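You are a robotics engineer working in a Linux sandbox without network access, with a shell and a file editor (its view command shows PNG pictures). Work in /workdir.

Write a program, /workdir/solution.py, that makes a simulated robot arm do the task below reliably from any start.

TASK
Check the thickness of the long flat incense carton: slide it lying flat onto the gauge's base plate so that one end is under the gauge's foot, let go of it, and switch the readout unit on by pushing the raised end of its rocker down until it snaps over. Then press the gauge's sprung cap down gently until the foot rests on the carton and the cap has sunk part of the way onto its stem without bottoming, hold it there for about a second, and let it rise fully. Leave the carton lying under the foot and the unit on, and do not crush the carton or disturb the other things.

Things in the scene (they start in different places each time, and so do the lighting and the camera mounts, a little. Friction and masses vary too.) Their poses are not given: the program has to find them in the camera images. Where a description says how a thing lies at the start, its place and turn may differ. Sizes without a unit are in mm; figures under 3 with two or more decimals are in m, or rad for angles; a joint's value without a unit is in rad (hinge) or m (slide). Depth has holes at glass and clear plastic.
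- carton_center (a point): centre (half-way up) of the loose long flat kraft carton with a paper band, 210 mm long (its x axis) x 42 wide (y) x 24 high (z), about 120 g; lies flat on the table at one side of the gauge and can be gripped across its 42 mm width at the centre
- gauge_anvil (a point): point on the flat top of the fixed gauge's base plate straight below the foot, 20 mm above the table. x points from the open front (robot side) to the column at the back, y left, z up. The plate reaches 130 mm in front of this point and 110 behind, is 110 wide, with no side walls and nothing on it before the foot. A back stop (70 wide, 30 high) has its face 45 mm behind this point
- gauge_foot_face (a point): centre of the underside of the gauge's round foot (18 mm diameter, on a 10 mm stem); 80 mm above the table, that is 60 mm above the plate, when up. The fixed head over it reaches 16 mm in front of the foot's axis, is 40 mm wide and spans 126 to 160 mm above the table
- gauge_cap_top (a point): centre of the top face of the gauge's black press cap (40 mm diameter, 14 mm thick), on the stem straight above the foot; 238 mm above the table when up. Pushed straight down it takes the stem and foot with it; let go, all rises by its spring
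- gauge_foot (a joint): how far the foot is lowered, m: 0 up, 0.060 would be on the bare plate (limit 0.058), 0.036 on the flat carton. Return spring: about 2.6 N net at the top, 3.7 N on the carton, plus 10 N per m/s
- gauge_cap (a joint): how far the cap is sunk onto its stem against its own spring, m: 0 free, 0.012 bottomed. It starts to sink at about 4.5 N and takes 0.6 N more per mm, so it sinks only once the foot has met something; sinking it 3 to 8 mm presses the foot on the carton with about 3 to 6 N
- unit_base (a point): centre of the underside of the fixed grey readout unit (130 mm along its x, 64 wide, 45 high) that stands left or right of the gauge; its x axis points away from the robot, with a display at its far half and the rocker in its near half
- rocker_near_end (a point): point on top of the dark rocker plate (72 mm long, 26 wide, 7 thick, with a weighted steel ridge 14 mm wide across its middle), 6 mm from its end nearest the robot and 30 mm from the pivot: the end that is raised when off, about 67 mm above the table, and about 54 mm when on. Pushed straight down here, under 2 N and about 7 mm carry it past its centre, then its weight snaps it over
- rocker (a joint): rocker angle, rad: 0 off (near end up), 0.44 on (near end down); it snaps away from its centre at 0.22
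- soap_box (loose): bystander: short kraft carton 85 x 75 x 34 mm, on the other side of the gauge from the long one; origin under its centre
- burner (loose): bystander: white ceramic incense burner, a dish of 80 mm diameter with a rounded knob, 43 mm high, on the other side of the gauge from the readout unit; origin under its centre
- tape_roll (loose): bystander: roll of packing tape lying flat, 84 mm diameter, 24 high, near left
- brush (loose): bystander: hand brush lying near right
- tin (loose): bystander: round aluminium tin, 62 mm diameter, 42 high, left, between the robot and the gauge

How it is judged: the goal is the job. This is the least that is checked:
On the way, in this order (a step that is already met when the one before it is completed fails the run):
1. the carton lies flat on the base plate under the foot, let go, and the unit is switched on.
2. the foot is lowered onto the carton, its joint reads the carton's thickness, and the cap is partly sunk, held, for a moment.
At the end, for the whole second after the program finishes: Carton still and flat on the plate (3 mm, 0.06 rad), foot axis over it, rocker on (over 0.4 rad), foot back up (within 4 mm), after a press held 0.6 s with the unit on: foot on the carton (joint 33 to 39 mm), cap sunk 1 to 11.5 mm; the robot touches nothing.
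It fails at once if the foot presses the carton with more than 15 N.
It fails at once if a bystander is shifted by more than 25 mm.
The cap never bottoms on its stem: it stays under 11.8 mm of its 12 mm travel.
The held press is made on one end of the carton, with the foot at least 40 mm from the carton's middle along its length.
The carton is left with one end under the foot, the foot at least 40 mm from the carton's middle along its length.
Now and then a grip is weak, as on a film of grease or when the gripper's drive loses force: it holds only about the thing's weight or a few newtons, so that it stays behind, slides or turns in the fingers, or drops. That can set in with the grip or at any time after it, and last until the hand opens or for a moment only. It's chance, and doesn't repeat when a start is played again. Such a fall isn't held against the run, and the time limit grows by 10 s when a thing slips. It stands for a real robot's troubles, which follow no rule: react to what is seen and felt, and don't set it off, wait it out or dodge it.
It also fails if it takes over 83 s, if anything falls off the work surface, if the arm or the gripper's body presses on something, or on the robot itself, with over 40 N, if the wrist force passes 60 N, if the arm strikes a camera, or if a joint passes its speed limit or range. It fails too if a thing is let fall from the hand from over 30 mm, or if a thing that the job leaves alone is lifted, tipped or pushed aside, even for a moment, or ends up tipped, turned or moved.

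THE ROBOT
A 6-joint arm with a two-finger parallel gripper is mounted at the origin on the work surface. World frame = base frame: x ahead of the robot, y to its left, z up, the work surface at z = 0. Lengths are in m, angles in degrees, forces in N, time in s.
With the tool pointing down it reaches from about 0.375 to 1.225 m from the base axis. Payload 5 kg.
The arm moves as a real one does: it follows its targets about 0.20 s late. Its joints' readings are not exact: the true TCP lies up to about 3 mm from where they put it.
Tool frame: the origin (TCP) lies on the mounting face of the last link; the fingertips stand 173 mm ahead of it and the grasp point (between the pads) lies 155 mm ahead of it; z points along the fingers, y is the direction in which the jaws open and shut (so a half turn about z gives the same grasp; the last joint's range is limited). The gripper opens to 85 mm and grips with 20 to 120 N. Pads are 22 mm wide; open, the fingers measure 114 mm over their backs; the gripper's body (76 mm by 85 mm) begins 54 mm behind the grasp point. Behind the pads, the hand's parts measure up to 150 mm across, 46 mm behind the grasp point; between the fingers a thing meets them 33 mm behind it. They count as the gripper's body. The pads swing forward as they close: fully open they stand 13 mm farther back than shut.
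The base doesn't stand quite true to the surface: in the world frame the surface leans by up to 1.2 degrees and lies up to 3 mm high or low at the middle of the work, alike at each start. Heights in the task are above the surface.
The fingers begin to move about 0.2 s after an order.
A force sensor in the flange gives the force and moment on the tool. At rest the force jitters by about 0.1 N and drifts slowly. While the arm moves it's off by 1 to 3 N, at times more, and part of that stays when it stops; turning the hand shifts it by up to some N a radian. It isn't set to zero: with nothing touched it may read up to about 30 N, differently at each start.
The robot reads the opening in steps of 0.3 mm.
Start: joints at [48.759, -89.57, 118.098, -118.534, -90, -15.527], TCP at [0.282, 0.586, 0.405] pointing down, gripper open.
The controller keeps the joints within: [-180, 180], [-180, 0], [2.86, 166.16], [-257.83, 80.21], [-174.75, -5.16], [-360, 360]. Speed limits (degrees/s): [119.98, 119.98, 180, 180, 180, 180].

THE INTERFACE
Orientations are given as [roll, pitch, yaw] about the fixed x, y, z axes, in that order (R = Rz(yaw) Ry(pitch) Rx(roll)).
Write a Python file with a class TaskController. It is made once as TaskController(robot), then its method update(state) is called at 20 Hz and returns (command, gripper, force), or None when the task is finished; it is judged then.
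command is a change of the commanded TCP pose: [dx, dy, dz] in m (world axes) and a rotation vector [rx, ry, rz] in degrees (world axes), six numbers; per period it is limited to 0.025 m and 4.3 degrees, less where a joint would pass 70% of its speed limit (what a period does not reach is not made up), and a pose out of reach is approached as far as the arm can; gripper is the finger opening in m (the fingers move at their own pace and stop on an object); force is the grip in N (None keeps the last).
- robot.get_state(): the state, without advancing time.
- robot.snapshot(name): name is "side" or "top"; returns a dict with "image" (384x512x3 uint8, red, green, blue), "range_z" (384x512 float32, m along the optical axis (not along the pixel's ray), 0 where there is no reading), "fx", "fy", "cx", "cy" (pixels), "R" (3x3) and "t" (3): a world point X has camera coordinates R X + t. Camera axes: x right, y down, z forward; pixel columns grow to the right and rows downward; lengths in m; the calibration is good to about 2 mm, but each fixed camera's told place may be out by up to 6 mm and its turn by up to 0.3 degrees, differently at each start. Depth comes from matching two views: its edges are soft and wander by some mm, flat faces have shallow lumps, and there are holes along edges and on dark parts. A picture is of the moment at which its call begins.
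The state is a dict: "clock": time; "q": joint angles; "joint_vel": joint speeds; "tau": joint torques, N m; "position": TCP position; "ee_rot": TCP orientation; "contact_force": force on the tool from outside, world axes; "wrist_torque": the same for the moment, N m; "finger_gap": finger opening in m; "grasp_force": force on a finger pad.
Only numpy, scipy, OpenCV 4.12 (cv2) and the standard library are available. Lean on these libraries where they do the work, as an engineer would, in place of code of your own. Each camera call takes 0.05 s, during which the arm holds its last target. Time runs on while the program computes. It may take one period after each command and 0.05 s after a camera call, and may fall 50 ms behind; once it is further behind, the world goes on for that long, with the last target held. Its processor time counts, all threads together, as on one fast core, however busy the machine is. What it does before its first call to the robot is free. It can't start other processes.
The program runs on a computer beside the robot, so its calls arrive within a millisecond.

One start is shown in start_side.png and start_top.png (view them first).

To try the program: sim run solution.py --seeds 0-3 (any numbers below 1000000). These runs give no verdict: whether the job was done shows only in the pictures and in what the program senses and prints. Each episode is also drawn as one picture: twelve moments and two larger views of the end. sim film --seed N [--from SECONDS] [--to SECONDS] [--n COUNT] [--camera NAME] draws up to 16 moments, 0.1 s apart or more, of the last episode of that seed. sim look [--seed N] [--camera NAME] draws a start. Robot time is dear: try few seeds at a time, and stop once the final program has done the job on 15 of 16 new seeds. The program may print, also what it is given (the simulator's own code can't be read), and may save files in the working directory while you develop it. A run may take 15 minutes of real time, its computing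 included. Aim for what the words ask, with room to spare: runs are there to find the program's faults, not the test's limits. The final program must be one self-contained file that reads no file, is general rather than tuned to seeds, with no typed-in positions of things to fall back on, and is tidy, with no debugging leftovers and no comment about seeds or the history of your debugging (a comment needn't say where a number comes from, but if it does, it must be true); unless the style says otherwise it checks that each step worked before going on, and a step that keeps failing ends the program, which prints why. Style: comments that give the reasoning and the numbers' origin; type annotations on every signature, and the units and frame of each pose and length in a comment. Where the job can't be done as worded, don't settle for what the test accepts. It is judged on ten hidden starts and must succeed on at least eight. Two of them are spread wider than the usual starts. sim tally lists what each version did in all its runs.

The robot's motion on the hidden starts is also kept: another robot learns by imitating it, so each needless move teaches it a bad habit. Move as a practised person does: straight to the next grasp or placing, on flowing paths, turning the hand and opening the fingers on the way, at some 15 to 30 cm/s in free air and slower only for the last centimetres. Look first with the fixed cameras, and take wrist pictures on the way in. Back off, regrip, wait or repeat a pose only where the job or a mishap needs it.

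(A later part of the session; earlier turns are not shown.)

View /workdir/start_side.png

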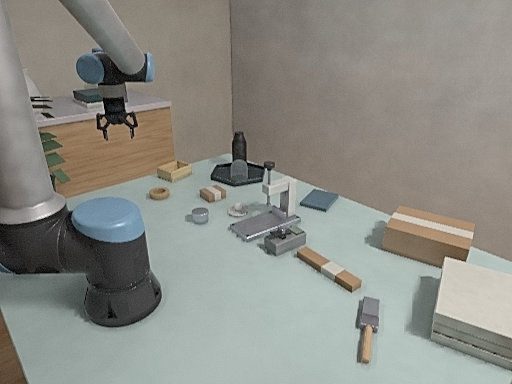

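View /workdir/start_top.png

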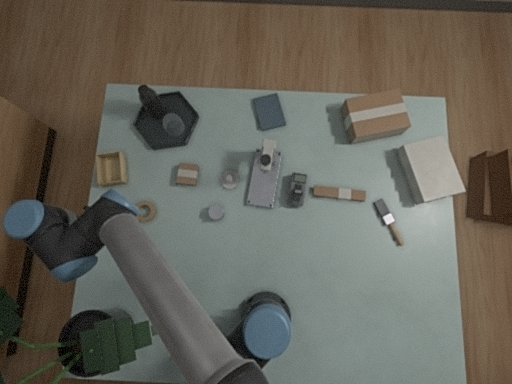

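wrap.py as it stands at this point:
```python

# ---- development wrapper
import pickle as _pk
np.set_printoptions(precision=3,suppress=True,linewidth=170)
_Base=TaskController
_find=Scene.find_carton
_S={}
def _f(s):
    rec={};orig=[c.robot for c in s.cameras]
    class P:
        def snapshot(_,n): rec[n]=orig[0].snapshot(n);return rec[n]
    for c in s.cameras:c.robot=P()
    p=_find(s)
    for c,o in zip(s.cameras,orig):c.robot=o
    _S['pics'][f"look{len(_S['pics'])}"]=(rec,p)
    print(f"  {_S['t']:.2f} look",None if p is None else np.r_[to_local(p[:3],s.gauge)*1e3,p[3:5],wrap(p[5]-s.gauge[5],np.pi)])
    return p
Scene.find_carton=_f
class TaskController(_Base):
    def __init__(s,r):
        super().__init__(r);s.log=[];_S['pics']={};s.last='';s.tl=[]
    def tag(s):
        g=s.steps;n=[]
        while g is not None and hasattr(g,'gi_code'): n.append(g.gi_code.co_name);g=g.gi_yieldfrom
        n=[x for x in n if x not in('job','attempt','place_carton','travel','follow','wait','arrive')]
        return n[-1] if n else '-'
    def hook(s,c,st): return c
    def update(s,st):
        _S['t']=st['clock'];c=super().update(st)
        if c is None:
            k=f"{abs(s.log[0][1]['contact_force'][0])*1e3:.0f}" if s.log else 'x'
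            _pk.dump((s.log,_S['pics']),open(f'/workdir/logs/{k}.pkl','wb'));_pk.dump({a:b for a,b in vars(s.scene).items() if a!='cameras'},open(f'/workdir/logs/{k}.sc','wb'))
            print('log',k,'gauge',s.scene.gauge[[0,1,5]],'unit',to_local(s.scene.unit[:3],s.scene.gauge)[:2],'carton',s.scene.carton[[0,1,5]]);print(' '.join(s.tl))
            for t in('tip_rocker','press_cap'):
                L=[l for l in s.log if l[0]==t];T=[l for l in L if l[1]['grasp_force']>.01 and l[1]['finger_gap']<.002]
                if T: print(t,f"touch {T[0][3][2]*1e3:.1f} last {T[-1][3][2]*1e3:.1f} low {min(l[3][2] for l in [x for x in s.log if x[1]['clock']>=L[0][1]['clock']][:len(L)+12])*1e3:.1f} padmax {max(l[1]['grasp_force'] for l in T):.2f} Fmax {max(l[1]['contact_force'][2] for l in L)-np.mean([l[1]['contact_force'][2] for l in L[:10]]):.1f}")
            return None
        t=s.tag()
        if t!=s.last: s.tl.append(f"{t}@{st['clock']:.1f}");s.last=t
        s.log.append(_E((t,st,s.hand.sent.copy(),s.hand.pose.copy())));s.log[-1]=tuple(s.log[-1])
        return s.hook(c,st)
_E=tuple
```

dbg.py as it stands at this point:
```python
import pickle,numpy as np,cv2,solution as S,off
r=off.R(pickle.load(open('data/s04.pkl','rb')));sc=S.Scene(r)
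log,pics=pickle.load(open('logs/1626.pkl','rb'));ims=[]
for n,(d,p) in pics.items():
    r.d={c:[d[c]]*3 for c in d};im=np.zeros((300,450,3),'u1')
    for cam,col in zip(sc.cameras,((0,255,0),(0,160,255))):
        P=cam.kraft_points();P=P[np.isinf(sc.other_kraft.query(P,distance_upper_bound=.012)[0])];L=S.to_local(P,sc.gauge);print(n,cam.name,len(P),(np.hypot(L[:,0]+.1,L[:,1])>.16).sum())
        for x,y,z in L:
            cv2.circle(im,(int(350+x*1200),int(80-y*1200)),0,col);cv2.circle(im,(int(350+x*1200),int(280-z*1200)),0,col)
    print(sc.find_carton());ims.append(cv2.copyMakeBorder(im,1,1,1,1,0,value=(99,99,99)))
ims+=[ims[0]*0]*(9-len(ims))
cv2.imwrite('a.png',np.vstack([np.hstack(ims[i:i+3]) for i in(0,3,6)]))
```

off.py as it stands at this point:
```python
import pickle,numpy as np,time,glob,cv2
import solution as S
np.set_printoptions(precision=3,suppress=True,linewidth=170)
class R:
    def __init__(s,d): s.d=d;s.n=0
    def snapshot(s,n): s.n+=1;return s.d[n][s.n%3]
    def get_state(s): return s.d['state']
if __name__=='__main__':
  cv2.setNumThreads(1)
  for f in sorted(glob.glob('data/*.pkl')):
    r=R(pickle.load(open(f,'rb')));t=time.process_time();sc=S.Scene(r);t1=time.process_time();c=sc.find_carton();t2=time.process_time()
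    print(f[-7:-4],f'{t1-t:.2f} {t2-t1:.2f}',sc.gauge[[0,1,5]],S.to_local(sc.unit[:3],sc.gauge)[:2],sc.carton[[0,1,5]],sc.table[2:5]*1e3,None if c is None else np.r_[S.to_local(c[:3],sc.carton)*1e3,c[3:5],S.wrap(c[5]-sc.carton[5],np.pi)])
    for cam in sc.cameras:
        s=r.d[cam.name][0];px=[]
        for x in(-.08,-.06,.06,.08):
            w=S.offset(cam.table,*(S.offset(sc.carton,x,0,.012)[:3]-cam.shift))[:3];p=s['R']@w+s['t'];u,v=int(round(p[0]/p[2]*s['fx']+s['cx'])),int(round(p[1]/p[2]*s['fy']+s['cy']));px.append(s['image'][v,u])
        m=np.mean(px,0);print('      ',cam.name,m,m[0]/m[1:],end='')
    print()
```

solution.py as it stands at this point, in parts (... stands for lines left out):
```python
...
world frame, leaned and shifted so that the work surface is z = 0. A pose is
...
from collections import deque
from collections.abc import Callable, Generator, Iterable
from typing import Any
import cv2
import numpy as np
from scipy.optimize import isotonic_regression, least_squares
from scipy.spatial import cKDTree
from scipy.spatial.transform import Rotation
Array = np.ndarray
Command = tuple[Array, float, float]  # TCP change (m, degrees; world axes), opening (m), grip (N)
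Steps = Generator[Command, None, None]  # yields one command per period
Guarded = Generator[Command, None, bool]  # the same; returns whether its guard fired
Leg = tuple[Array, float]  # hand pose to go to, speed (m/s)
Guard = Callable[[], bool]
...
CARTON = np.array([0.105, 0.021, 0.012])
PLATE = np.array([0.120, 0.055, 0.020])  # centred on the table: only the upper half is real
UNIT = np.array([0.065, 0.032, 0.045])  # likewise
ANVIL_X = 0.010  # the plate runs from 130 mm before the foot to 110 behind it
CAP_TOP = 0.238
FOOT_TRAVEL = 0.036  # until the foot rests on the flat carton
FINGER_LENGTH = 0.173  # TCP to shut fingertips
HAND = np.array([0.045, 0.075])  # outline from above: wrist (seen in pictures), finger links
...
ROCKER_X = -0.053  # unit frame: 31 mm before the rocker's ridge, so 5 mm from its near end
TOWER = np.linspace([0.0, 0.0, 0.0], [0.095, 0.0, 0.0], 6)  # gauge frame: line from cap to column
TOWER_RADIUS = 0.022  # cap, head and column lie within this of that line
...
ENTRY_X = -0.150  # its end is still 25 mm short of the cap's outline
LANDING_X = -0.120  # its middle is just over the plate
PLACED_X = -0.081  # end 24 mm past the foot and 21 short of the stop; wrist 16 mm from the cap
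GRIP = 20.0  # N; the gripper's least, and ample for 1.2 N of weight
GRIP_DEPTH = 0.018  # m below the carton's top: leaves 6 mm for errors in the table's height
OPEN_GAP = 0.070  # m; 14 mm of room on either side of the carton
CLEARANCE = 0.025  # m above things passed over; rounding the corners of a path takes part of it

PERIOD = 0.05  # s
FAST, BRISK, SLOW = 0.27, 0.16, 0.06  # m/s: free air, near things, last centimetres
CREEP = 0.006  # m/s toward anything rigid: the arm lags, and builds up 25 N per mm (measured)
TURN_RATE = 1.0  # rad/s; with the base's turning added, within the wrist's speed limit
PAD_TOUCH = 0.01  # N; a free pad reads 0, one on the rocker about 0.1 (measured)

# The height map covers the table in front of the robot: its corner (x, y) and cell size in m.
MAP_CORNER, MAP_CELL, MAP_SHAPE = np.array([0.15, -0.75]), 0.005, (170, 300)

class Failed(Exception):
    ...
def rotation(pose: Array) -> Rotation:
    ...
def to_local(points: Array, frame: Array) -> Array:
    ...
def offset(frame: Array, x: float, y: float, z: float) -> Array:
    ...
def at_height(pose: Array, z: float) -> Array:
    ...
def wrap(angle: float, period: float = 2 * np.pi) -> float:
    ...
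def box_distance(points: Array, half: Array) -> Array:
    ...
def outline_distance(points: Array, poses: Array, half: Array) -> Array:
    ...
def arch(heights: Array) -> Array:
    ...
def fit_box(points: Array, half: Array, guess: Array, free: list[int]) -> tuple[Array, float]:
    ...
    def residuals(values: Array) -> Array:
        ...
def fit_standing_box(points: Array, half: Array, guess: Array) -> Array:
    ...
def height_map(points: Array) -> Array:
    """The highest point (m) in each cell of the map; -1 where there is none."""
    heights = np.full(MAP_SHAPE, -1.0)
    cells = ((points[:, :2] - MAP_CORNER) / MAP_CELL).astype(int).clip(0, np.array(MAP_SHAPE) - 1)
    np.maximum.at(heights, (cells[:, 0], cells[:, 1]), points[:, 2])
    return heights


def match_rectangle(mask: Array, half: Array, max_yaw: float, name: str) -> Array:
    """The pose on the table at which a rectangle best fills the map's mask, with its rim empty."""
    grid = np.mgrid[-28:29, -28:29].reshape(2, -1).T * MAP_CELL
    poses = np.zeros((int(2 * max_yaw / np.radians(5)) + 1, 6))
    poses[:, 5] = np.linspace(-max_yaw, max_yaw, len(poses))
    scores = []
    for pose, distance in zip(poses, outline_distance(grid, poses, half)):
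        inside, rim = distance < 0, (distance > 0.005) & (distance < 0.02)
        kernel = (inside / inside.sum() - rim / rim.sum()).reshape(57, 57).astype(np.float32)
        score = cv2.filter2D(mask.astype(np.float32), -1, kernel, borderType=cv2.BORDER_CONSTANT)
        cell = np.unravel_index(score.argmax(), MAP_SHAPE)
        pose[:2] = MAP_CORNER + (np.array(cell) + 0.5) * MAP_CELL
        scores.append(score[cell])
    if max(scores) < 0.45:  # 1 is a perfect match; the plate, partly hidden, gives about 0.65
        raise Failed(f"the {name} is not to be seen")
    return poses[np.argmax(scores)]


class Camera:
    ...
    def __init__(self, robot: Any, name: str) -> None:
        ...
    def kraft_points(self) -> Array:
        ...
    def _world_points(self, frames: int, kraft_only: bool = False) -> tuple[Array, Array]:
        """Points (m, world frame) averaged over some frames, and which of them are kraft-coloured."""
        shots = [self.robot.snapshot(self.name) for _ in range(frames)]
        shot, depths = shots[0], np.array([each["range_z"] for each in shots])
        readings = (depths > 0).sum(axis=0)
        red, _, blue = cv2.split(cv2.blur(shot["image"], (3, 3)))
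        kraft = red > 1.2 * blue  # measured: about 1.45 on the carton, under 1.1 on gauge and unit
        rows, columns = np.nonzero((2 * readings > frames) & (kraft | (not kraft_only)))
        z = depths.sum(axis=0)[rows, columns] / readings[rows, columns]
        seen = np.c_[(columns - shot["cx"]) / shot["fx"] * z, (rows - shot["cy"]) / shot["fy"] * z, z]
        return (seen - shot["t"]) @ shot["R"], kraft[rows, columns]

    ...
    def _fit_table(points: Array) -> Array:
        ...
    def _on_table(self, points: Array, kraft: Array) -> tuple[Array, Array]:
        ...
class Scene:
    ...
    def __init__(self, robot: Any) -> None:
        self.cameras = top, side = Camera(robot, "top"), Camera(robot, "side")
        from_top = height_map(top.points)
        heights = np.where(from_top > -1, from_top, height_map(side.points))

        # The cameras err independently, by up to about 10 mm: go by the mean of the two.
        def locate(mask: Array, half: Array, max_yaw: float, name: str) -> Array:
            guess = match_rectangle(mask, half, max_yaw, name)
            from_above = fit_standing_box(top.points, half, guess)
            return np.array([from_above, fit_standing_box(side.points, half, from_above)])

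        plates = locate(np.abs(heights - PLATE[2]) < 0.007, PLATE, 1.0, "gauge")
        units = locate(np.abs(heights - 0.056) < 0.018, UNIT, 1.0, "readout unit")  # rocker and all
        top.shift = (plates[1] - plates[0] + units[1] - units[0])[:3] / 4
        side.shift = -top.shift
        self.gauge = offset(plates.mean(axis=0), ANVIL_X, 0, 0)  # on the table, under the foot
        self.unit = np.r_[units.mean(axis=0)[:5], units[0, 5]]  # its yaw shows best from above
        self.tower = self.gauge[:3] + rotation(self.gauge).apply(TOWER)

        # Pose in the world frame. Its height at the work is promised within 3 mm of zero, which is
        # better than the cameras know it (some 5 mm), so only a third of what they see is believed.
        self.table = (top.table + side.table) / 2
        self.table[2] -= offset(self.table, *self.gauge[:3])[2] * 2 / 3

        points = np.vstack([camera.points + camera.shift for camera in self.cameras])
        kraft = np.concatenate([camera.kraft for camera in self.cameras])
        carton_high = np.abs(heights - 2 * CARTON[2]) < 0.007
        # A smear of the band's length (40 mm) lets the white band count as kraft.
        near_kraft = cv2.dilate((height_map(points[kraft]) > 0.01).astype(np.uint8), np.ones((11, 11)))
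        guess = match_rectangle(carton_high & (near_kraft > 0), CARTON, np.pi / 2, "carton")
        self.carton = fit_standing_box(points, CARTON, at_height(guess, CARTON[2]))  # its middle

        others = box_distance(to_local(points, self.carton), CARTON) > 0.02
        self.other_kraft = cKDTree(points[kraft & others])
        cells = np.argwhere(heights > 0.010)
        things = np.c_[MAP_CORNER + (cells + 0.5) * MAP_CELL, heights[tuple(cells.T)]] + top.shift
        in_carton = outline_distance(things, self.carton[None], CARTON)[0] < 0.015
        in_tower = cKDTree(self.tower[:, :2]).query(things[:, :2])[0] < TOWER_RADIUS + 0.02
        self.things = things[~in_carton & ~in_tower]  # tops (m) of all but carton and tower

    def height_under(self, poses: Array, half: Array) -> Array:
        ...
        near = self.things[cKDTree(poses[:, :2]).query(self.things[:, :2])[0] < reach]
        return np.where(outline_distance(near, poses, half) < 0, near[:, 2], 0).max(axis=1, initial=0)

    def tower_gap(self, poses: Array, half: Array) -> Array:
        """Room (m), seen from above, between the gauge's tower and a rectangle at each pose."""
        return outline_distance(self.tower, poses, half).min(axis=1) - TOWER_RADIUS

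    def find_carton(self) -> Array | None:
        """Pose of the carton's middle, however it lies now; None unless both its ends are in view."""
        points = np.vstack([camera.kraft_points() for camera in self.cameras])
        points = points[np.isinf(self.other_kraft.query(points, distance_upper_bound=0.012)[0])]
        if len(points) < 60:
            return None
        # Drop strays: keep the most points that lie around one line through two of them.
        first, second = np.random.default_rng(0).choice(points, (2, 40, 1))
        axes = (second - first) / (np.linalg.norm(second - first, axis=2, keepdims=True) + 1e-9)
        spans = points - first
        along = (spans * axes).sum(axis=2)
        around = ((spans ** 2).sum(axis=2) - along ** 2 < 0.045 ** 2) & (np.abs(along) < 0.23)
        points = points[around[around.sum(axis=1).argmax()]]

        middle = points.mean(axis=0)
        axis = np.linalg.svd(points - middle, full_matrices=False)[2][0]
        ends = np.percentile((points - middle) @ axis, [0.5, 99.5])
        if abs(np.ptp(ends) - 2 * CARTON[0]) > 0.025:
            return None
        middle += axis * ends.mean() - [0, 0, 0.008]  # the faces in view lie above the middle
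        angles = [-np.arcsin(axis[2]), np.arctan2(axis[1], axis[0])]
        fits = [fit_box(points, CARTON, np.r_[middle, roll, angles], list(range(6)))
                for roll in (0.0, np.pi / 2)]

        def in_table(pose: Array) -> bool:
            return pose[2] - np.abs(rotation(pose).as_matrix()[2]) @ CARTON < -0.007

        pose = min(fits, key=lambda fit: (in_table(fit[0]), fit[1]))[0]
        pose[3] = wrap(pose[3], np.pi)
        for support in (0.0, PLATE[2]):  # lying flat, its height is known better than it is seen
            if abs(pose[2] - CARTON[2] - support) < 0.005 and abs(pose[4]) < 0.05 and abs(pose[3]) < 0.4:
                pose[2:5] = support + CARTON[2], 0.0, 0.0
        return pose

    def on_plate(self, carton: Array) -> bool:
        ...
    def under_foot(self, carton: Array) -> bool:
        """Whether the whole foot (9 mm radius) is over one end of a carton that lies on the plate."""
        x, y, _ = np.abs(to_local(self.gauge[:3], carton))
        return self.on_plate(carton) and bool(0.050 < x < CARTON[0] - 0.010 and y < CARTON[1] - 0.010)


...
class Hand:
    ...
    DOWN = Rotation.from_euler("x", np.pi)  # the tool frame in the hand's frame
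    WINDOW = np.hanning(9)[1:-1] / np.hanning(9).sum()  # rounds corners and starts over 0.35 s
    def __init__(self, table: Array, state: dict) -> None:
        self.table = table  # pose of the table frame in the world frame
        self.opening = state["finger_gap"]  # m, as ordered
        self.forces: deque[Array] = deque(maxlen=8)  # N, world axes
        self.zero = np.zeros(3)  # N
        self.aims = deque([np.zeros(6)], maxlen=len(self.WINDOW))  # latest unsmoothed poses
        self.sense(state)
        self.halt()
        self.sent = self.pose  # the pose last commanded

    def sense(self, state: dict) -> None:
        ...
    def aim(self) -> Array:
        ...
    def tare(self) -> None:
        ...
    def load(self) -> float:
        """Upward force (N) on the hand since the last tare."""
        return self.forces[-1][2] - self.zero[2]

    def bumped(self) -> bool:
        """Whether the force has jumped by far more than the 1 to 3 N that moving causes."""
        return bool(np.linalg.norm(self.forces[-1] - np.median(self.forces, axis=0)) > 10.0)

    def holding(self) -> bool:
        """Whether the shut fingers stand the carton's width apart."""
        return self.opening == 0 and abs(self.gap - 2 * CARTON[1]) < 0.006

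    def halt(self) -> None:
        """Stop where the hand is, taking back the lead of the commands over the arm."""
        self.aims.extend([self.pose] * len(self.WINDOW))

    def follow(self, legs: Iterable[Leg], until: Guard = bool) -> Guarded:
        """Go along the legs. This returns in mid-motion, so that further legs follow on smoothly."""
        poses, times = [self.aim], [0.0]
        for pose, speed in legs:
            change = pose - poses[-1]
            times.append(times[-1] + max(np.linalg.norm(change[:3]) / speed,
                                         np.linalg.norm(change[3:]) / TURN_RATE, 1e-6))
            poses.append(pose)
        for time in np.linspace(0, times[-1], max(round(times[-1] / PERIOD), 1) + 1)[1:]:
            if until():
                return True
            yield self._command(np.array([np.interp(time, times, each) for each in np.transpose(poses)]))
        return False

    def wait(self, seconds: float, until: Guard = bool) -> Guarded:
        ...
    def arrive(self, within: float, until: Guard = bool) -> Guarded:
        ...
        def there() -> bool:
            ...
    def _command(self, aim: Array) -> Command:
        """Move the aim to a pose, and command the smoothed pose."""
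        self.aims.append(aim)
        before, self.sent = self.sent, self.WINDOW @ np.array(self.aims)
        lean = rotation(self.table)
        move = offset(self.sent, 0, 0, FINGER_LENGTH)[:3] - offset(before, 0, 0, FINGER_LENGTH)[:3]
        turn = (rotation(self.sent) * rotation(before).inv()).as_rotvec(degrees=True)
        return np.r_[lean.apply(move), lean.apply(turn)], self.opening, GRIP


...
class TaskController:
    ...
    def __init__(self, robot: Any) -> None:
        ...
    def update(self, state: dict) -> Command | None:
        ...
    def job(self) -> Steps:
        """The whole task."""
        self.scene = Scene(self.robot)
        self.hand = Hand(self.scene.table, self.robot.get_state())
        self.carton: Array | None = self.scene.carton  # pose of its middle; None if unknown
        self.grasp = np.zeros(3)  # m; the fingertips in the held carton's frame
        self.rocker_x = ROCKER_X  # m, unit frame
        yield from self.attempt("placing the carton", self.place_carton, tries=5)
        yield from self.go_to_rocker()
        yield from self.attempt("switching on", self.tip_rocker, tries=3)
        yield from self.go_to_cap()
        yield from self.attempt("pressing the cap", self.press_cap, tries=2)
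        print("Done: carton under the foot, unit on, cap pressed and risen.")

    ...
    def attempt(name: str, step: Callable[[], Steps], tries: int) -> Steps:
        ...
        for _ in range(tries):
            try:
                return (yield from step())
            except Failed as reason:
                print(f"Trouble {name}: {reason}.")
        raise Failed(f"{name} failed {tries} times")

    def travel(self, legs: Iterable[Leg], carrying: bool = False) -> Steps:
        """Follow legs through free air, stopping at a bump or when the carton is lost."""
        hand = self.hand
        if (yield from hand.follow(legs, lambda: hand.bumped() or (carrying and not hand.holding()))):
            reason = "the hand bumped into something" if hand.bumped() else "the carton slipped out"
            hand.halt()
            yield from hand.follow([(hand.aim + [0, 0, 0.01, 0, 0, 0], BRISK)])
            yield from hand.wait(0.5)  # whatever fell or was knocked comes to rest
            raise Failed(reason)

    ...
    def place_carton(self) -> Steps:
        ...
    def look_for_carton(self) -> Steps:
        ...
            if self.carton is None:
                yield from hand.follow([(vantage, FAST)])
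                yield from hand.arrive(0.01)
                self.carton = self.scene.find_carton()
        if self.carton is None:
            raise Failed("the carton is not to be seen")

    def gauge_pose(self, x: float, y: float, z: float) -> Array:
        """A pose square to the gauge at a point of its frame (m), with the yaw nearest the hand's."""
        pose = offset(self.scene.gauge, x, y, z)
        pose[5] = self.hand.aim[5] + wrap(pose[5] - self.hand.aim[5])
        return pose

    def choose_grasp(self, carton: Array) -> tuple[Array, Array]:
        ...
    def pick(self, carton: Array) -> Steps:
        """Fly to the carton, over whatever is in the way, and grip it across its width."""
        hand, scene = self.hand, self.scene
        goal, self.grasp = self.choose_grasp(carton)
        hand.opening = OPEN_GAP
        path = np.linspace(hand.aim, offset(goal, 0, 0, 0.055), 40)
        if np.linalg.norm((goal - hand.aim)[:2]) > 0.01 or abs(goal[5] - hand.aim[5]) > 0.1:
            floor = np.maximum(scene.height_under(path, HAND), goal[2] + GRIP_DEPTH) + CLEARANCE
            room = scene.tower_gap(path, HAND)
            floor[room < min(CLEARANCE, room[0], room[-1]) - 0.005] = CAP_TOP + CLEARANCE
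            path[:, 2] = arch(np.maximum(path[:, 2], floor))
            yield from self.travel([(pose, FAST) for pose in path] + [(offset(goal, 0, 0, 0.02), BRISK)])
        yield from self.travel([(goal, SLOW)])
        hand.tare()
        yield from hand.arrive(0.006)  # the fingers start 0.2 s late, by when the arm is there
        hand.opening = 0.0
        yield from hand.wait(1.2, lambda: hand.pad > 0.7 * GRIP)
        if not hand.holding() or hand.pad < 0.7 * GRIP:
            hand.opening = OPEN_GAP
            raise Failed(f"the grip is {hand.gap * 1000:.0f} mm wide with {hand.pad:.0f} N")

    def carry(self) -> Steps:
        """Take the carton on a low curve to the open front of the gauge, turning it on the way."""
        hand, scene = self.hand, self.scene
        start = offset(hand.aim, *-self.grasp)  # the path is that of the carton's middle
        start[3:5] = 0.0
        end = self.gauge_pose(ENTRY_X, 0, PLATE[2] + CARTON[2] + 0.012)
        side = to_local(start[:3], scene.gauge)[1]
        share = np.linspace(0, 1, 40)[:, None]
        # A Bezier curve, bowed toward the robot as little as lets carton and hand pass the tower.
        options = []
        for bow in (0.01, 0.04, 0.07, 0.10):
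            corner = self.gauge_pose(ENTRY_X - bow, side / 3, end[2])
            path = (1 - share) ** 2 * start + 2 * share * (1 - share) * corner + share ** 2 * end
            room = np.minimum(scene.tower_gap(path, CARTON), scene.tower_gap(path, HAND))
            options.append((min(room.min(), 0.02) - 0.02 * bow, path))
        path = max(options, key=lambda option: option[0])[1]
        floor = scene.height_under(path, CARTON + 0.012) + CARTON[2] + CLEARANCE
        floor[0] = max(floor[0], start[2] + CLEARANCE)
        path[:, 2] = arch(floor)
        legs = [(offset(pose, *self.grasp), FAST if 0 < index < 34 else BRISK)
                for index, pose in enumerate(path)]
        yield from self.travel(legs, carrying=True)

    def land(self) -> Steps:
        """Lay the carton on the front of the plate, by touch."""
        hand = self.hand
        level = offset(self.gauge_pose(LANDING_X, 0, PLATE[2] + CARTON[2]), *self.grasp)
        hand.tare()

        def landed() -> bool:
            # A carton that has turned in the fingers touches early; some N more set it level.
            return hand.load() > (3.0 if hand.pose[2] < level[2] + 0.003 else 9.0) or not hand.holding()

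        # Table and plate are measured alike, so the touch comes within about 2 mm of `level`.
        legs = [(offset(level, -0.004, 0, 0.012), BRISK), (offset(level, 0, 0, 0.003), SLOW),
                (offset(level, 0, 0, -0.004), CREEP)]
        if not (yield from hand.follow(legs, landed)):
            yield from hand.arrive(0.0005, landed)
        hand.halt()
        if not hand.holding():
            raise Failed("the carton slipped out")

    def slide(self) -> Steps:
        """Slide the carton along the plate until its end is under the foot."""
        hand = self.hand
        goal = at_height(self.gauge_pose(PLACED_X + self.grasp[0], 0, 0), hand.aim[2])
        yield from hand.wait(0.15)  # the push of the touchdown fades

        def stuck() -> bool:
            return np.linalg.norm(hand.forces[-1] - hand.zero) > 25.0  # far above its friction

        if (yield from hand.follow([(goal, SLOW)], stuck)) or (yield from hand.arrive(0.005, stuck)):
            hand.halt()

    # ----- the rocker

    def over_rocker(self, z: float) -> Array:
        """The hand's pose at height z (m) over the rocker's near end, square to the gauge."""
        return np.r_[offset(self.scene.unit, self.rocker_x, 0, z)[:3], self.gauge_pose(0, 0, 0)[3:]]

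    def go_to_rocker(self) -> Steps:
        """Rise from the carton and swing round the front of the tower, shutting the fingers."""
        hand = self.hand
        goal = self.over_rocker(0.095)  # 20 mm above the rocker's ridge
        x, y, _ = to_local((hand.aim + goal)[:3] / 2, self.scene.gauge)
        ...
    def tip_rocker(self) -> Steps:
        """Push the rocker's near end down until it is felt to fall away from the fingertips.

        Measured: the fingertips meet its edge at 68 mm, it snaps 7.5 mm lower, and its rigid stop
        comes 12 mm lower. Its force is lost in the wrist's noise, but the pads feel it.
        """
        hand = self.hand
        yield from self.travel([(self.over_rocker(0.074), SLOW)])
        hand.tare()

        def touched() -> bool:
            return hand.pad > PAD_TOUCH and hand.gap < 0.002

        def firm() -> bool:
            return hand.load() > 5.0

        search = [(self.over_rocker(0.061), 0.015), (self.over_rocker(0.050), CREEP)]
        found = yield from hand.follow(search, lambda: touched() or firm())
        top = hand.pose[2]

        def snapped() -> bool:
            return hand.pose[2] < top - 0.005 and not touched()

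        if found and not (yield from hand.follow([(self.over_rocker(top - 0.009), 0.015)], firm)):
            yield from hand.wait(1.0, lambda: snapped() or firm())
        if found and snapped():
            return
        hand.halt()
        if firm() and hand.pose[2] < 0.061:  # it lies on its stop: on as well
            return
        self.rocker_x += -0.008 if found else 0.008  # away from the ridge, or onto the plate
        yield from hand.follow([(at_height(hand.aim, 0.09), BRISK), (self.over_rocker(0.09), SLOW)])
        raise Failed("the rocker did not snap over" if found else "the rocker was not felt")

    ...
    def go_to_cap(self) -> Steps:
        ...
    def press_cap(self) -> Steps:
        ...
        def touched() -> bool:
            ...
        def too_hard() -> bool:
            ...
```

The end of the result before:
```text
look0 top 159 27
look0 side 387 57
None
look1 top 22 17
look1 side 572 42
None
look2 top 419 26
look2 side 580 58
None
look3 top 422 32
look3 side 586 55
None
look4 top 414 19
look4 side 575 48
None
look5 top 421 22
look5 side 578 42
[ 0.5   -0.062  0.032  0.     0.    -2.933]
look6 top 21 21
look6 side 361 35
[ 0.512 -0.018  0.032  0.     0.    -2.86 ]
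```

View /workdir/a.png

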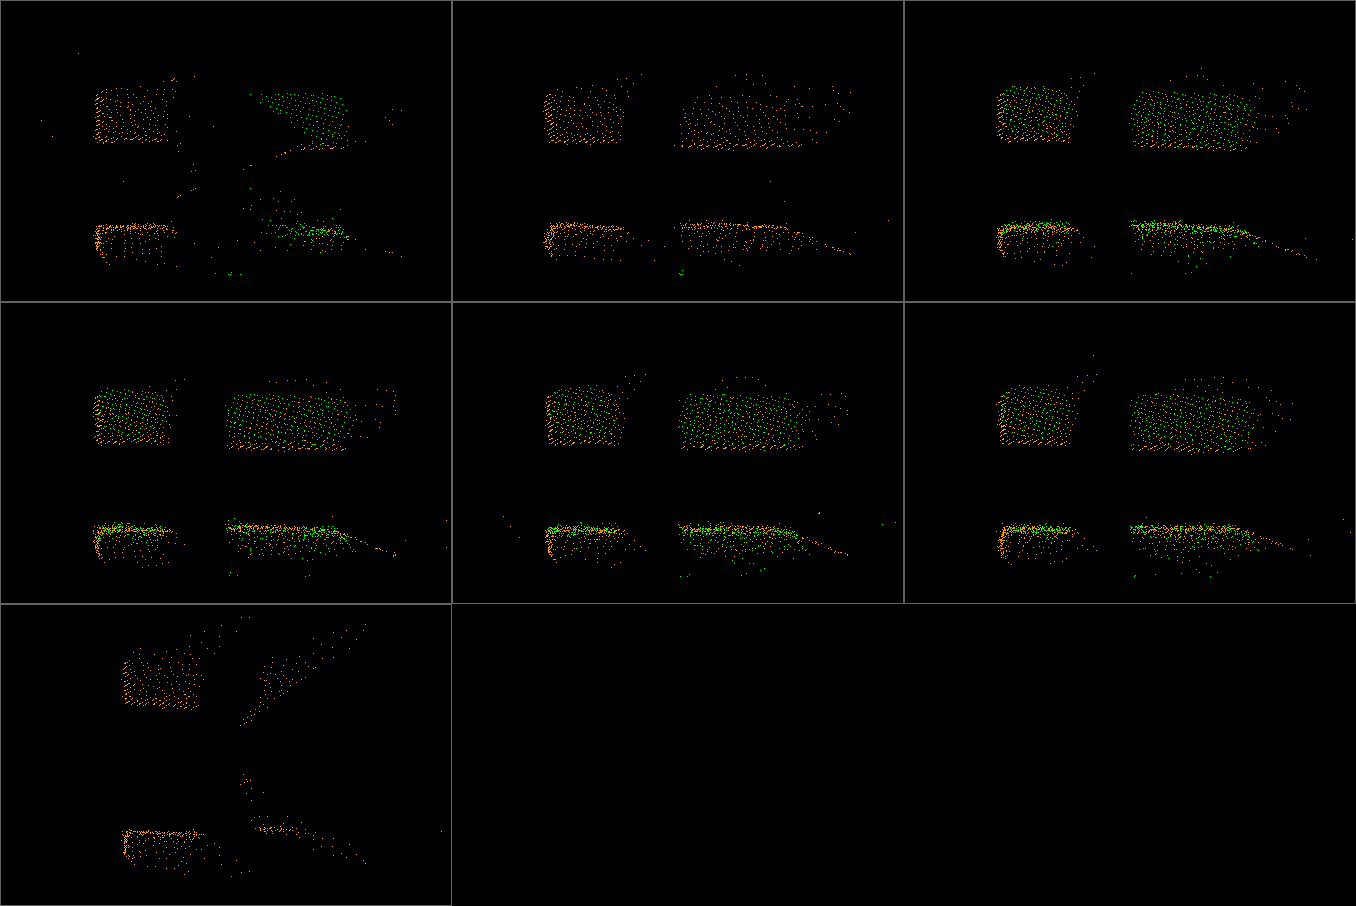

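```bash
cd /workdir; python3 - <<'E'
s=open('solution.py').read()
def rep(a,b):
    global s
    assert s.count(a)==1,(s.count(a),a)
    s=s.replace(a,b)
def between(a,b,new):
    global s
    i=s.index(a);j=s.index(b,i);s=s[:i]+new+s[j:]
rep('''def arch(''','''def lowest_corner(carton: Array) -> float:
    """Height (m) of the lowest point of a carton at this pose."""
    return carton[2] - np.abs(rotation(carton).as_matrix()[2]) @ CARTON


def arch(''')
rep("kraft = red > 1.2 * blue  # measured: about 1.45 on the carton, under 1.1 on gauge and unit",
"""# Measured: red / blue is about 1.45 on the carton and under 1.1 on the gauge and the unit.
        kraft = red > 1.17 * blue + 3  # the 3 keeps out the noise of dark parts""")
between("    def find_carton(","        for support in",'''    def find_carton(self, least_seen: float = 0.185) -> Array | None:
        """Pose of the carton's middle, however it lies now; None if under `least_seen` m of it shows.

        When only a part shows, the end toward the side camera is taken to be in view.
        """
        points = np.vstack([camera.kraft_points() for camera in self.cameras])
        points = points[np.isinf(self.other_kraft.query(points, distance_upper_bound=0.012)[0])]
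        # Soft depth edges leave thin trails of points behind the carton; its faces are dense.
        points = points[cKDTree(points).query_ball_point(points, 0.009, return_length=True) >= 5]
        if len(points) < 60:
            return None
        # Drop strays: keep the most points that lie around one line through two of them.
        first, second = np.random.default_rng(0).choice(points, (2, 40, 1))
        axes = (second - first) / (np.linalg.norm(second - first, axis=2, keepdims=True) + 1e-9)
        spans = points - first
        along = (spans * axes).sum(axis=2)
        around = ((spans ** 2).sum(axis=2) - along ** 2 < 0.045 ** 2) & (np.abs(along) < 0.23)
        points = points[around[around.sum(axis=1).argmax()]]

        middle = points.mean(axis=0)
        axis = np.linalg.svd(points - middle, full_matrices=False)[2][0]
        axis *= np.copysign(1, axis[:2] @ self.cameras[1].heading[:2])
        near, far = np.percentile((points - middle) @ axis, [0.5, 99.5])
        if not least_seen < far - near < 2 * CARTON[0] + 0.04:
            return None
        middle += axis * (near + CARTON[0]) - [0, 0, 0.008]  # the faces in view lie above the middle
        angles = [-np.arcsin(axis[2]), np.arctan2(axis[1], axis[0])]
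        fits = [fit_box(points, CARTON, np.r_[middle, roll, angles], list(range(6)))
                for roll in (0.0, np.pi / 2)]  # flat, or on its narrow side; never sunk in the table
        pose = min(fits, key=lambda fit: (lowest_corner(fit[0]) < -0.008, fit[1]))[0]
        pose[3] = wrap(pose[3], np.pi)
''')
rep("        readings = (depths > 0).sum(axis=0)\n","        readings = (depths > 0).sum(axis=0)\n        self.heading = shot[\"R\"][2]  # the optical axis, world frame\n")
between("    def holding(","    def follow(",'''    def holding(self) -> bool:
        """Whether the shut fingers have the carton between them, in whatever attitude."""
        return self.opening == 0 and self.gap > 0.015 and self.pad > 0.1

    def halt(self, coast: float = 0.0) -> None:
        """Stop, taking back the lead of the commands over the arm but for the share `coast`."""
        self.aims.extend([self.pose + coast * (self.sent - self.pose)] * len(self.WINDOW))

''')
rep('''        self.halt()
        self.sent = self.pose  # the pose last commanded
''','''        self.sent = self.pose  # the pose last commanded
        self.halt()
''')
rep('''        before, self.sent = self.sent, self.WINDOW @ np.array(self.aims)
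''','''        change = self.WINDOW @ np.array(self.aims) - self.sent
        # Stay inside the controller's limits for one period, or it would drop part of the command.
        change /= max(1.0, np.linalg.norm(change[:3]) / 0.015, np.linalg.norm(change[3:]) / 0.055)
        before, self.sent = self.sent, self.sent + change
''')
rep("        self.rocker_x = ROCKER_X","        self.route = np.zeros((0, 6))  # poses of its middle on the way to the gauge\n        self.rocker_x = ROCKER_X")
rep("self.place_carton, tries=5","self.place_carton, tries=6")
between("    def travel(","    def gauge_pose(",'''    def travel(self, legs: Iterable[Leg], least_grip: float = 0.0) -> Steps:
        """Follow legs through free air; stop at a bump, or if the pads' force (N) sinks too low."""
        hand = self.hand
        if (yield from hand.follow(legs, lambda: hand.bumped() or hand.pad < least_grip)):
            bumped = hand.bumped()
            hand.halt(0.0 if bumped else 0.6)
            yield from hand.wait(0.5)  # whatever fell or was knocked comes to rest
            raise Failed("the hand bumped into something" if bumped else "the carton slipped")

    # ----- the carton

    def place_carton(self) -> Steps:
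        """Bring the carton under the foot from wherever it is, let go, and look at the result."""
        hand, scene = self.hand, self.scene
        if hand.holding():
            yield from self.set_down()
        if self.carton is None:
            yield from self.look_for_carton()
            if scene.under_foot(self.carton):
                return
        carton, self.carton = self.carton, None
        yield from self.pick(carton)
        if not scene.on_plate(carton):
            self.route = self.plan_route()
            # A sound grip keeps its force within 0.5 N; it sags as the carton moves on the pads.
            yield from self.carry(self.route, sag=0.0, least_grip=min(hand.pad, GRIP) - 1.2)
            yield from self.land(self.gauge_pose(LANDING_X, 0, PLATE[2] + CARTON[2]), sag=0.0)
        yield from self.slide()
        yield from self.look_for_carton(least_seen=0.12)  # the hand may hide the far end
        if not scene.under_foot(self.carton):
            raise Failed("the carton does not lie flat with its end under the foot")

    def look_for_carton(self, least_seen: float = 0.185) -> Steps:
        """Open the hand and find the carton, moving the arm only as far as it hides it."""
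        hand = self.hand
        hand.opening = OPEN_GAP
        yield from hand.wait(1.0, lambda: hand.gap > OPEN_GAP - 0.015)
        self.carton = self.scene.find_carton(least_seen)
        high = at_height(hand.aim, CAP_TOP + 2 * CLEARANCE)
        aside = high.copy()  # swung about the base to the left, away from the side camera
        bearing = min(np.arctan2(high[1], high[0]) + 0.7, 1.2)
        aside[:2] = 0.55 * np.cos(bearing), 0.55 * np.sin(bearing)
        for vantage in (at_height(high, min(hand.aim[2] + 0.08, high[2])), high, aside):
            if self.carton is None:
                yield from hand.follow([(vantage, FAST)])
                yield from hand.arrive(0.01)
                self.carton = self.scene.find_carton()
        if self.carton is None:
            raise Failed("the carton is not to be seen")

''')
between("        yield from hand.wait(1.2, lambda: hand.pad > 0.7","    def slide(",'''        yield from hand.wait(1.2, lambda: hand.pad > 0.7 * GRIP)
        if abs(hand.gap - 2 * CARTON[1]) > 0.005 or hand.pad < 0.7 * GRIP:
            hand.opening = OPEN_GAP
            raise Failed(f"the grip is {hand.gap * 1000:.0f} mm wide with {hand.pad:.0f} N")

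    def plan_route(self) -> Array:
        """Level poses of the carton's middle, from where it is held to the open front of the gauge.

        It is a Bezier curve, bowed toward the robot as little as lets carton and hand pass the tower.
        """
        scene = self.scene
        start = offset(self.hand.aim, *-self.grasp) * [1, 1, 1, 0, 0, 1]
        end = self.gauge_pose(ENTRY_X, 0, start[2])
        side = to_local(start[:3], scene.gauge)[1]
        share = np.linspace(0, 1, 40)[:, None]
        options = []
        for bow in (0.01, 0.04, 0.07, 0.10):
            corner = self.gauge_pose(ENTRY_X - bow, side / 3, start[2])
            route = (1 - share) ** 2 * start + 2 * share * (1 - share) * corner + share ** 2 * end
            room = np.minimum(scene.tower_gap(route, CARTON), scene.tower_gap(route, HAND))
            options.append((np.minimum(room, 0.02).sum() - 0.05 * bow, route))
        return max(options, key=lambda option: option[0])[1]

    def carry(self, route: Array, sag: float, least_grip: float) -> Steps:
        """Take the carton along a route, in a low arch; `sag` (m) is how much lower it may hang."""
        floor = self.scene.height_under(route, CARTON + 0.012) + CARTON[2] + CLEARANCE + sag
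        floor[0] = max(floor[0], route[0, 2] + CLEARANCE)
        legs = [(offset(at_height(pose, z), *self.grasp), FAST if 0 < index < len(route) - 6 else BRISK)
                for index, (pose, z) in enumerate(zip(route, arch(floor)))]
        yield from self.travel(legs, least_grip)

    def land(self, place: Array, sag: float) -> Steps:
        """Lower the carton, which may hang `sag` m low, until it is felt to lie at the pose `place`."""
        hand = self.hand
        level = offset(place, *self.grasp)
        hand.tare()

        def landed() -> bool:
            # A carton that has turned in the fingers touches early; some N more set it level.
            return hand.load() > (3.0 if hand.pose[2] < level[2] + 0.003 else 10.0) or not hand.holding()

        # It was picked up from the same measured table, so it touches within about 2 mm of `level`.
        legs = [(at_height(level, min(level[2] + 0.012 + sag, hand.aim[2])), BRISK),
                (offset(level, 0, 0, 0.003), 0.04), (offset(level, 0, 0, -0.004), CREEP)]
        if not (yield from hand.follow(legs, landed)):
            yield from hand.arrive(0.0005, landed)
        hand.halt()
        if not hand.holding():
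            raise Failed("the carton slipped out")

    def set_down(self) -> Steps:
        """Lay a carton that has shifted in the fingers on the nearest clear place along its route."""
        scene, route = self.scene, self.route
        middle = offset(self.hand.aim, *-self.grasp)
        seen = scene.find_carton(least_seen=0.12)
        sag = 0.05 if seen is None else np.clip(middle[2] - CARTON[2] - lowest_corner(seen), 0, 0.1)
        here = np.linalg.norm(route[:, :2] - middle[:2], axis=1).argmin()
        clear = np.flatnonzero(scene.height_under(route, CARTON + 0.015) == 0)
        rest = min([*clear, len(route) - 1], key=lambda index: abs(index - here))
        if abs(rest - here) > 1:
            way = route[np.linspace(here, rest, abs(rest - here) + 1).round().astype(int)]
            way[0, 2] = middle[2] - CLEARANCE  # no lower than it is now
            yield from self.carry(way, sag + 0.01, least_grip=0.1)
        if rest in clear:
            yield from self.land(at_height(route[rest], CARTON[2]), sag)
        else:
            yield from self.land(self.gauge_pose(LANDING_X, 0, PLATE[2] + CARTON[2]), sag)
            yield from self.slide()

''')
rep("CREEP = 0.006","CREEP = 0.005")
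rep("top - 0.005 and not touched()","top - 0.007 and not touched()")
rep("self.over_rocker(top - 0.009)","self.over_rocker(top - 0.0092)")
open('solution.py','w').write(s)
w=open('wrap.py').read().replace("def _f(s):","def _f(s,*a,**k):").replace("p=_find(s)","p=_find(s,*a,**k)");open('wrap.py','w').write(w)
E
cat > dbg2.py <<'E'
import pickle,numpy as np,cv2,solution as S,off,glob
r=off.R(pickle.load(open('data/s04.pkl','rb')));sc=S.Scene(r)
log,pics=pickle.load(open('logs/1626.pkl','rb'))
for n,(d,p) in pics.items():
    r.d={c:[d[c]]*3 for c in d};p=sc.find_carton(.12);print(n,None if p is None else np.r_[S.to_local(p[:3],sc.gauge)*1e3,p[3:5],S.wrap(p[5]-sc.gauge[5],np.pi)])
orig=S.match_rectangle
def m(mask,half,y,name):
    src=open('solution.py').read();p=orig(mask,half,y,name)
    cells=np.argwhere(np.ones(S.MAP_SHAPE));xy=S.MAP_CORNER+(cells+.5)*S.MAP_CELL;d=S.outline_distance(xy,p[None],half)[0].reshape(S.MAP_SHAPE)
    sc=lambda d:mask[d<0].mean()-mask[(d>.005)&(d<.02)].mean()
    a=sc(d);mask=mask&(d>.015);ns={};exec(src.replace('< 0.45','< -9'),ns);q=ns['match_rectangle'](mask,half,y,name)
    print(f'{name} {a:.2f} next {sc(S.outline_distance(xy,q[None],half)[0].reshape(S.MAP_SHAPE)):.2f}',q[:2],end=' | ');return p
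S.match_rectangle=m
for f in sorted(glob.glob('data/*.pkl')): S.Scene(off.R(pickle.load(open(f,'rb'))));print()
E
python3 dbg2.py; python3 off.py | grep -v top | cut -c 100-
```

```text
look0 [-106.383  -31.109   32.       0.       0.      -0.04 ]
look1 [-106.697  -31.402   32.       0.       0.      -0.025]
look2 [-107.337  -31.035   32.       0.       0.      -0.042]
look3 [-106.658  -31.239   32.       0.       0.      -0.036]
look4 [-106.463  -30.915   32.       0.       0.      -0.025]
look5 [-105.833  -31.869   32.       0.       0.      -0.042]
look6 [-82.963  -0.008  32.      0.      0.     -0.058]
gauge 0.67 next 0.59 [0.838 0.018] | readout unit 0.86 next 0.28 [0.328 0.213] | carton 0.99 next 0.24 [ 0.292 -0.448] | 
gauge 0.70 next 0.58 [0.797 0.003] | readout unit 0.82 next 0.28 [0.383 0.182] | carton 0.92 next 0.23 [ 0.318 -0.512] | 
gauge 0.67 next 0.58 [0.802 0.003] | readout unit 0.83 next 0.25 [0.507 0.282] | carton 0.91 next 0.22 [ 0.318 -0.512] | 
gauge 0.66 next 0.57 [0.812 0.008] | readout unit 0.84 next 0.26 [0.348 0.228] | carton 0.94 next 0.26 [ 0.282 -0.517] | 
gauge 0.66 next 0.56 [0.812 0.022] | readout unit 0.85 next 0.25 [0.367 0.147] | carton 0.89 next 0.25 [ 0.312 -0.487] | 
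gauge 0.66 next 0.58 [0.797 0.008] | readout unit 0.89 next 0.25 [0.372 0.182] | carton 0.89 next 0.19 [ 0.287 -0.472] | 
gauge 0.69 next 0.58 [0.797 0.008] | readout unit 0.84 next 0.27 [0.358 0.228] | carton 0.93 next 0.20 [ 0.287 -0.482] | 
gauge 0.68 next 0.57 [0.858 0.027] | readout unit 0.85 next 0.28 [0.362 0.228] | carton 0.93 next 0.22 [ 0.302 -0.537] | 
gauge 0.70 next 0.58 [0.812 0.008] | readout unit 0.87 next 0.23 [0.338 0.198] | carton 0.91 next 0.24 [ 0.312 -0.508] | 
gauge 0.67 next 0.58 [0.812 0.008] | readout unit 0.87 next 0.27 [0.297 0.172] | carton 0.89 next 0.18 [0.443 0.468] | 
gauge 0.66 next 0.55 [0.802 0.008] | readout unit 0.84 next 0.30 [0.358 0.188] | carton 0.95 next 0.23 [ 0.302 -0.537] | 
gauge 0.67 next 0.56 [0.873 0.032] | readout unit 0.87 next 0.28 [0.323 0.193] | carton 0.90 next 0.22 [0.417 0.448] | 
4] [-0.587 -0.042  0.     0.     0.     0.001]
6] [-0.301  0.364  0.     0.     0.    -0.004]
.576 -1.586  0.     0.     0.    -0.023]
9] [-0.32   0.042  0.     0.     0.     0.001]
344 0.529 0.    0.    0.    0.008]
6] [-1.373 -1.742  0.     0.     0.     0.018]
7] [ 0.346  0.008  0.     0.     0.    -0.001]
5] [ 0.961  0.497  0.     0.     0.    -0.001]
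5] [-0.378  0.448  0.     0.     0.    -0.   ]
13  0.352  0.     0.     0.     0.003]
[-1.82  -0.184  0.     0.     0.     0.001]
 ] [-0.356  0.148  0.     0.     0.     0.001]
```

```bash
cd /workdir; python3 - <<'E'
s=open('solution.py').read()
def rep(a,b):
    global s
    assert s.count(a)==1,(s.count(a),a)
    s=s.replace(a,b)
rep('''        plates = locate(np.abs(heights - PLATE[2]) < 0.007, PLATE, 1.0, "gauge")
''','''        # The tower (over 126 mm) hides part of the plate, and tells it from other flat things.
        plates = locate((np.abs(heights - PLATE[2]) < 0.007) | (heights > 0.126), PLATE, 1.0, "gauge")
''')
rep("1 is a perfect match; the plate, partly hidden, gives about 0.65","1 is a perfect match; the right things give 0.7 and more (measured)")
rep("y < CARTON[1] - 0.010","y < CARTON[1] - 0.009")
open('solution.py','w').write(s)
E
python3 dbg2.py | tail -12 | cut -c1-40; cat solution.py wrap.py > dev.py; sim run dev.py --seeds 4-9 | grep -v drawn
```

```text
gauge 0.84 next 0.59 [0.838 0.018] | rea
gauge 0.86 next 0.58 [0.797 0.003] | rea
gauge 0.83 next 0.58 [0.802 0.003] | rea
gauge 0.83 next 0.57 [0.812 0.008] | rea
gauge 0.85 next 0.57 [0.812 0.022] | rea
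gauge 0.83 next 0.58 [0.797 0.008] | rea
gauge 0.84 next 0.58 [0.797 0.008] | rea
gauge 0.85 next 0.57 [0.858 0.027] | rea
gauge 0.88 next 0.58 [0.812 0.008] | rea
gauge 0.85 next 0.58 [0.812 0.008] | rea
gauge 0.83 next 0.55 [0.802 0.008] | rea
gauge 0.82 next 0.56 [0.873 0.032] | rea
seed 4: ran (19.69 s, 0.19 s of it while the program computed)
  peaks (forces smoothed over 0.04 s; joint_speed as a share of its limit): {'wrist_N': 8.39, 'joint_speed': 0.34}
  printed:
      9.59 look [-81.994  -3.204  32.      0.      0.     -0.022]
    Done: carton under the foot, unit on, cap pressed and risen.
    log 13762 gauge [ 0.55  -0.009 -0.25 ] unit [-0.024  0.144] carton [ 0.448 -0.276 -0.966]
    pick@0.0 carry@5.1 land@6.6 slide@8.1 look_for_carton@9.2 go_to_rocker@9.6 tip_rocker@10.7 go_to_cap@12.2 press_cap@13.6
    tip_rocker touch 70.1 last 63.2 low 61.5 padmax 0.28 Fmax 0.8
    press_cap touch 239.7 last 240.0 low 199.2 padmax 3.61 Fmax 7.4
seed 5: ran (18.4 s, 0.15 s of it while the program computed)
  peaks (forces smoothed over 0.04 s; joint_speed as a share of its limit): {'wrist_N': 15.3, 'joint_speed': 0.29}
  printed:
      8.15 look [-84.22   -1.31   32.      0.      0.      0.009]
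    Done: carton under the foot, unit on, cap pressed and risen.
    log 2502 gauge [ 0.555 -0.012 -0.137] unit [-0.048 -0.145] carton [ 0.537  0.337 -1.43 ]
    pick@0.0 carry@3.3 land@5.5 slide@6.7 look_for_carton@7.8 go_to_rocker@8.2 tip_rocker@9.2 go_to_cap@10.8 press_cap@12.2
    tip_rocker touch 69.3 last 61.8 low 60.5 padmax 0.28 Fmax 1.0
    press_cap touch 238.2 last 235.4 low 197.7 padmax 3.59 Fmax 7.9
seed 6: ran (19.58 s, 0.18 s of it while the program computed)
  peaks (forces smoothed over 0.04 s; joint_speed as a share of its limit): {'wrist_N': 17.79, 'joint_speed': 0.32}
  printed:
      9.13 look [-79.367  -2.102  32.      0.      0.     -0.011]
    Done: carton under the foot, unit on, cap pressed and risen.
    log 5858 gauge [ 0.544  0.066 -0.088] unit [-0.019 -0.142] carton [ 0.493 -0.235  0.06 ]
    pick@0.0 carry@5.0 land@6.6 slide@7.7 look_for_carton@8.8 go_to_rocker@9.1 tip_rocker@10.3 go_to_cap@11.9 press_cap@13.3
    tip_rocker touch 67.8 last 60.3 low 59.0 padmax 0.25 Fmax 1.3
    press_cap touch 236.7 last 236.4 low 196.2 padmax 3.72 Fmax 8.0
seed 7: ran (21.09 s, 0.19 s of it while the program computed)
  peaks (forces smoothed over 0.04 s; joint_speed as a share of its limit): {'wrist_N': 15.62, 'joint_speed': 0.38}
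  printed:
      10.69 look [-85.89   -1.298  32.      0.      0.     -0.005]
    Done: carton under the foot, unit on, cap pressed and risen.
    log 3238 gauge [ 0.607  0.125 -0.165] unit [-0.026  0.14 ] carton [ 0.401 -0.395 -0.417]
    pick@0.0 carry@5.5 land@7.9 slide@9.2 look_for_carton@10.3 go_to_rocker@10.7 tip_rocker@11.8 go_to_cap@13.4 press_cap@14.8
    tip_rocker touch 67.0 last 61.1 low 58.5 padmax 0.12 Fmax 1.1
    press_cap touch 236.6 last 236.4 low 196.1 padmax 3.62 Fmax 7.1
seed 8: ran (19.89 s, 0.24 s of it while the program computed)
  peaks (forces smoothed over 0.04 s; joint_speed as a share of its limit): {'wrist_N': 16.1, 'joint_speed': 0.42}
  printed:
      9.79 look [-76.671  -7.472  32.      0.      0.     -0.02 ]
    Done: carton under the foot, unit on, cap pressed and risen.
    log 303 gauge [ 0.579 -0.01   0.172] unit [-0.024 -0.145] carton [ 0.461 -0.274 -1.346]
    pick@0.0 carry@5.2 land@7.1 slide@8.3 look_for_carton@9.4 go_to_rocker@9.8 tip_rocker@10.9 go_to_cap@12.4 press_cap@13.8
    tip_rocker touch 70.1 last 63.2 low 61.4 padmax 0.12 Fmax 1.3
    press_cap touch 239.7 last 240.1 low 199.2 padmax 3.59 Fmax 7.6
seed 9: ran (20.59 s, 0.19 s of it while the program computed)
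  peaks (forces smoothed over 0.04 s; joint_speed as a share of its limit): {'wrist_N': 16.81, 'joint_speed': 0.42}
  printed:
      10.19 look [-86.614   2.255  32.      0.      0.     -0.014]
    Done: carton under the foot, unit on, cap pressed and risen.
    log 5937 gauge [0.524 0.086 0.164] unit [-0.03 -0.14] carton [ 0.496 -0.286 -1.543]
    pick@0.0 carry@5.3 land@7.3 slide@8.7 look_for_carton@9.8 go_to_rocker@10.2 tip_rocker@11.3 go_to_cap@12.9 press_cap@14.3
    tip_rocker touch 68.6 last 62.4 low 59.9 padmax 0.12 Fmax 0.8
    press_cap touch 236.8 last 236.5 low 196.3 padmax 3.89 Fmax 8.1
6 run
```

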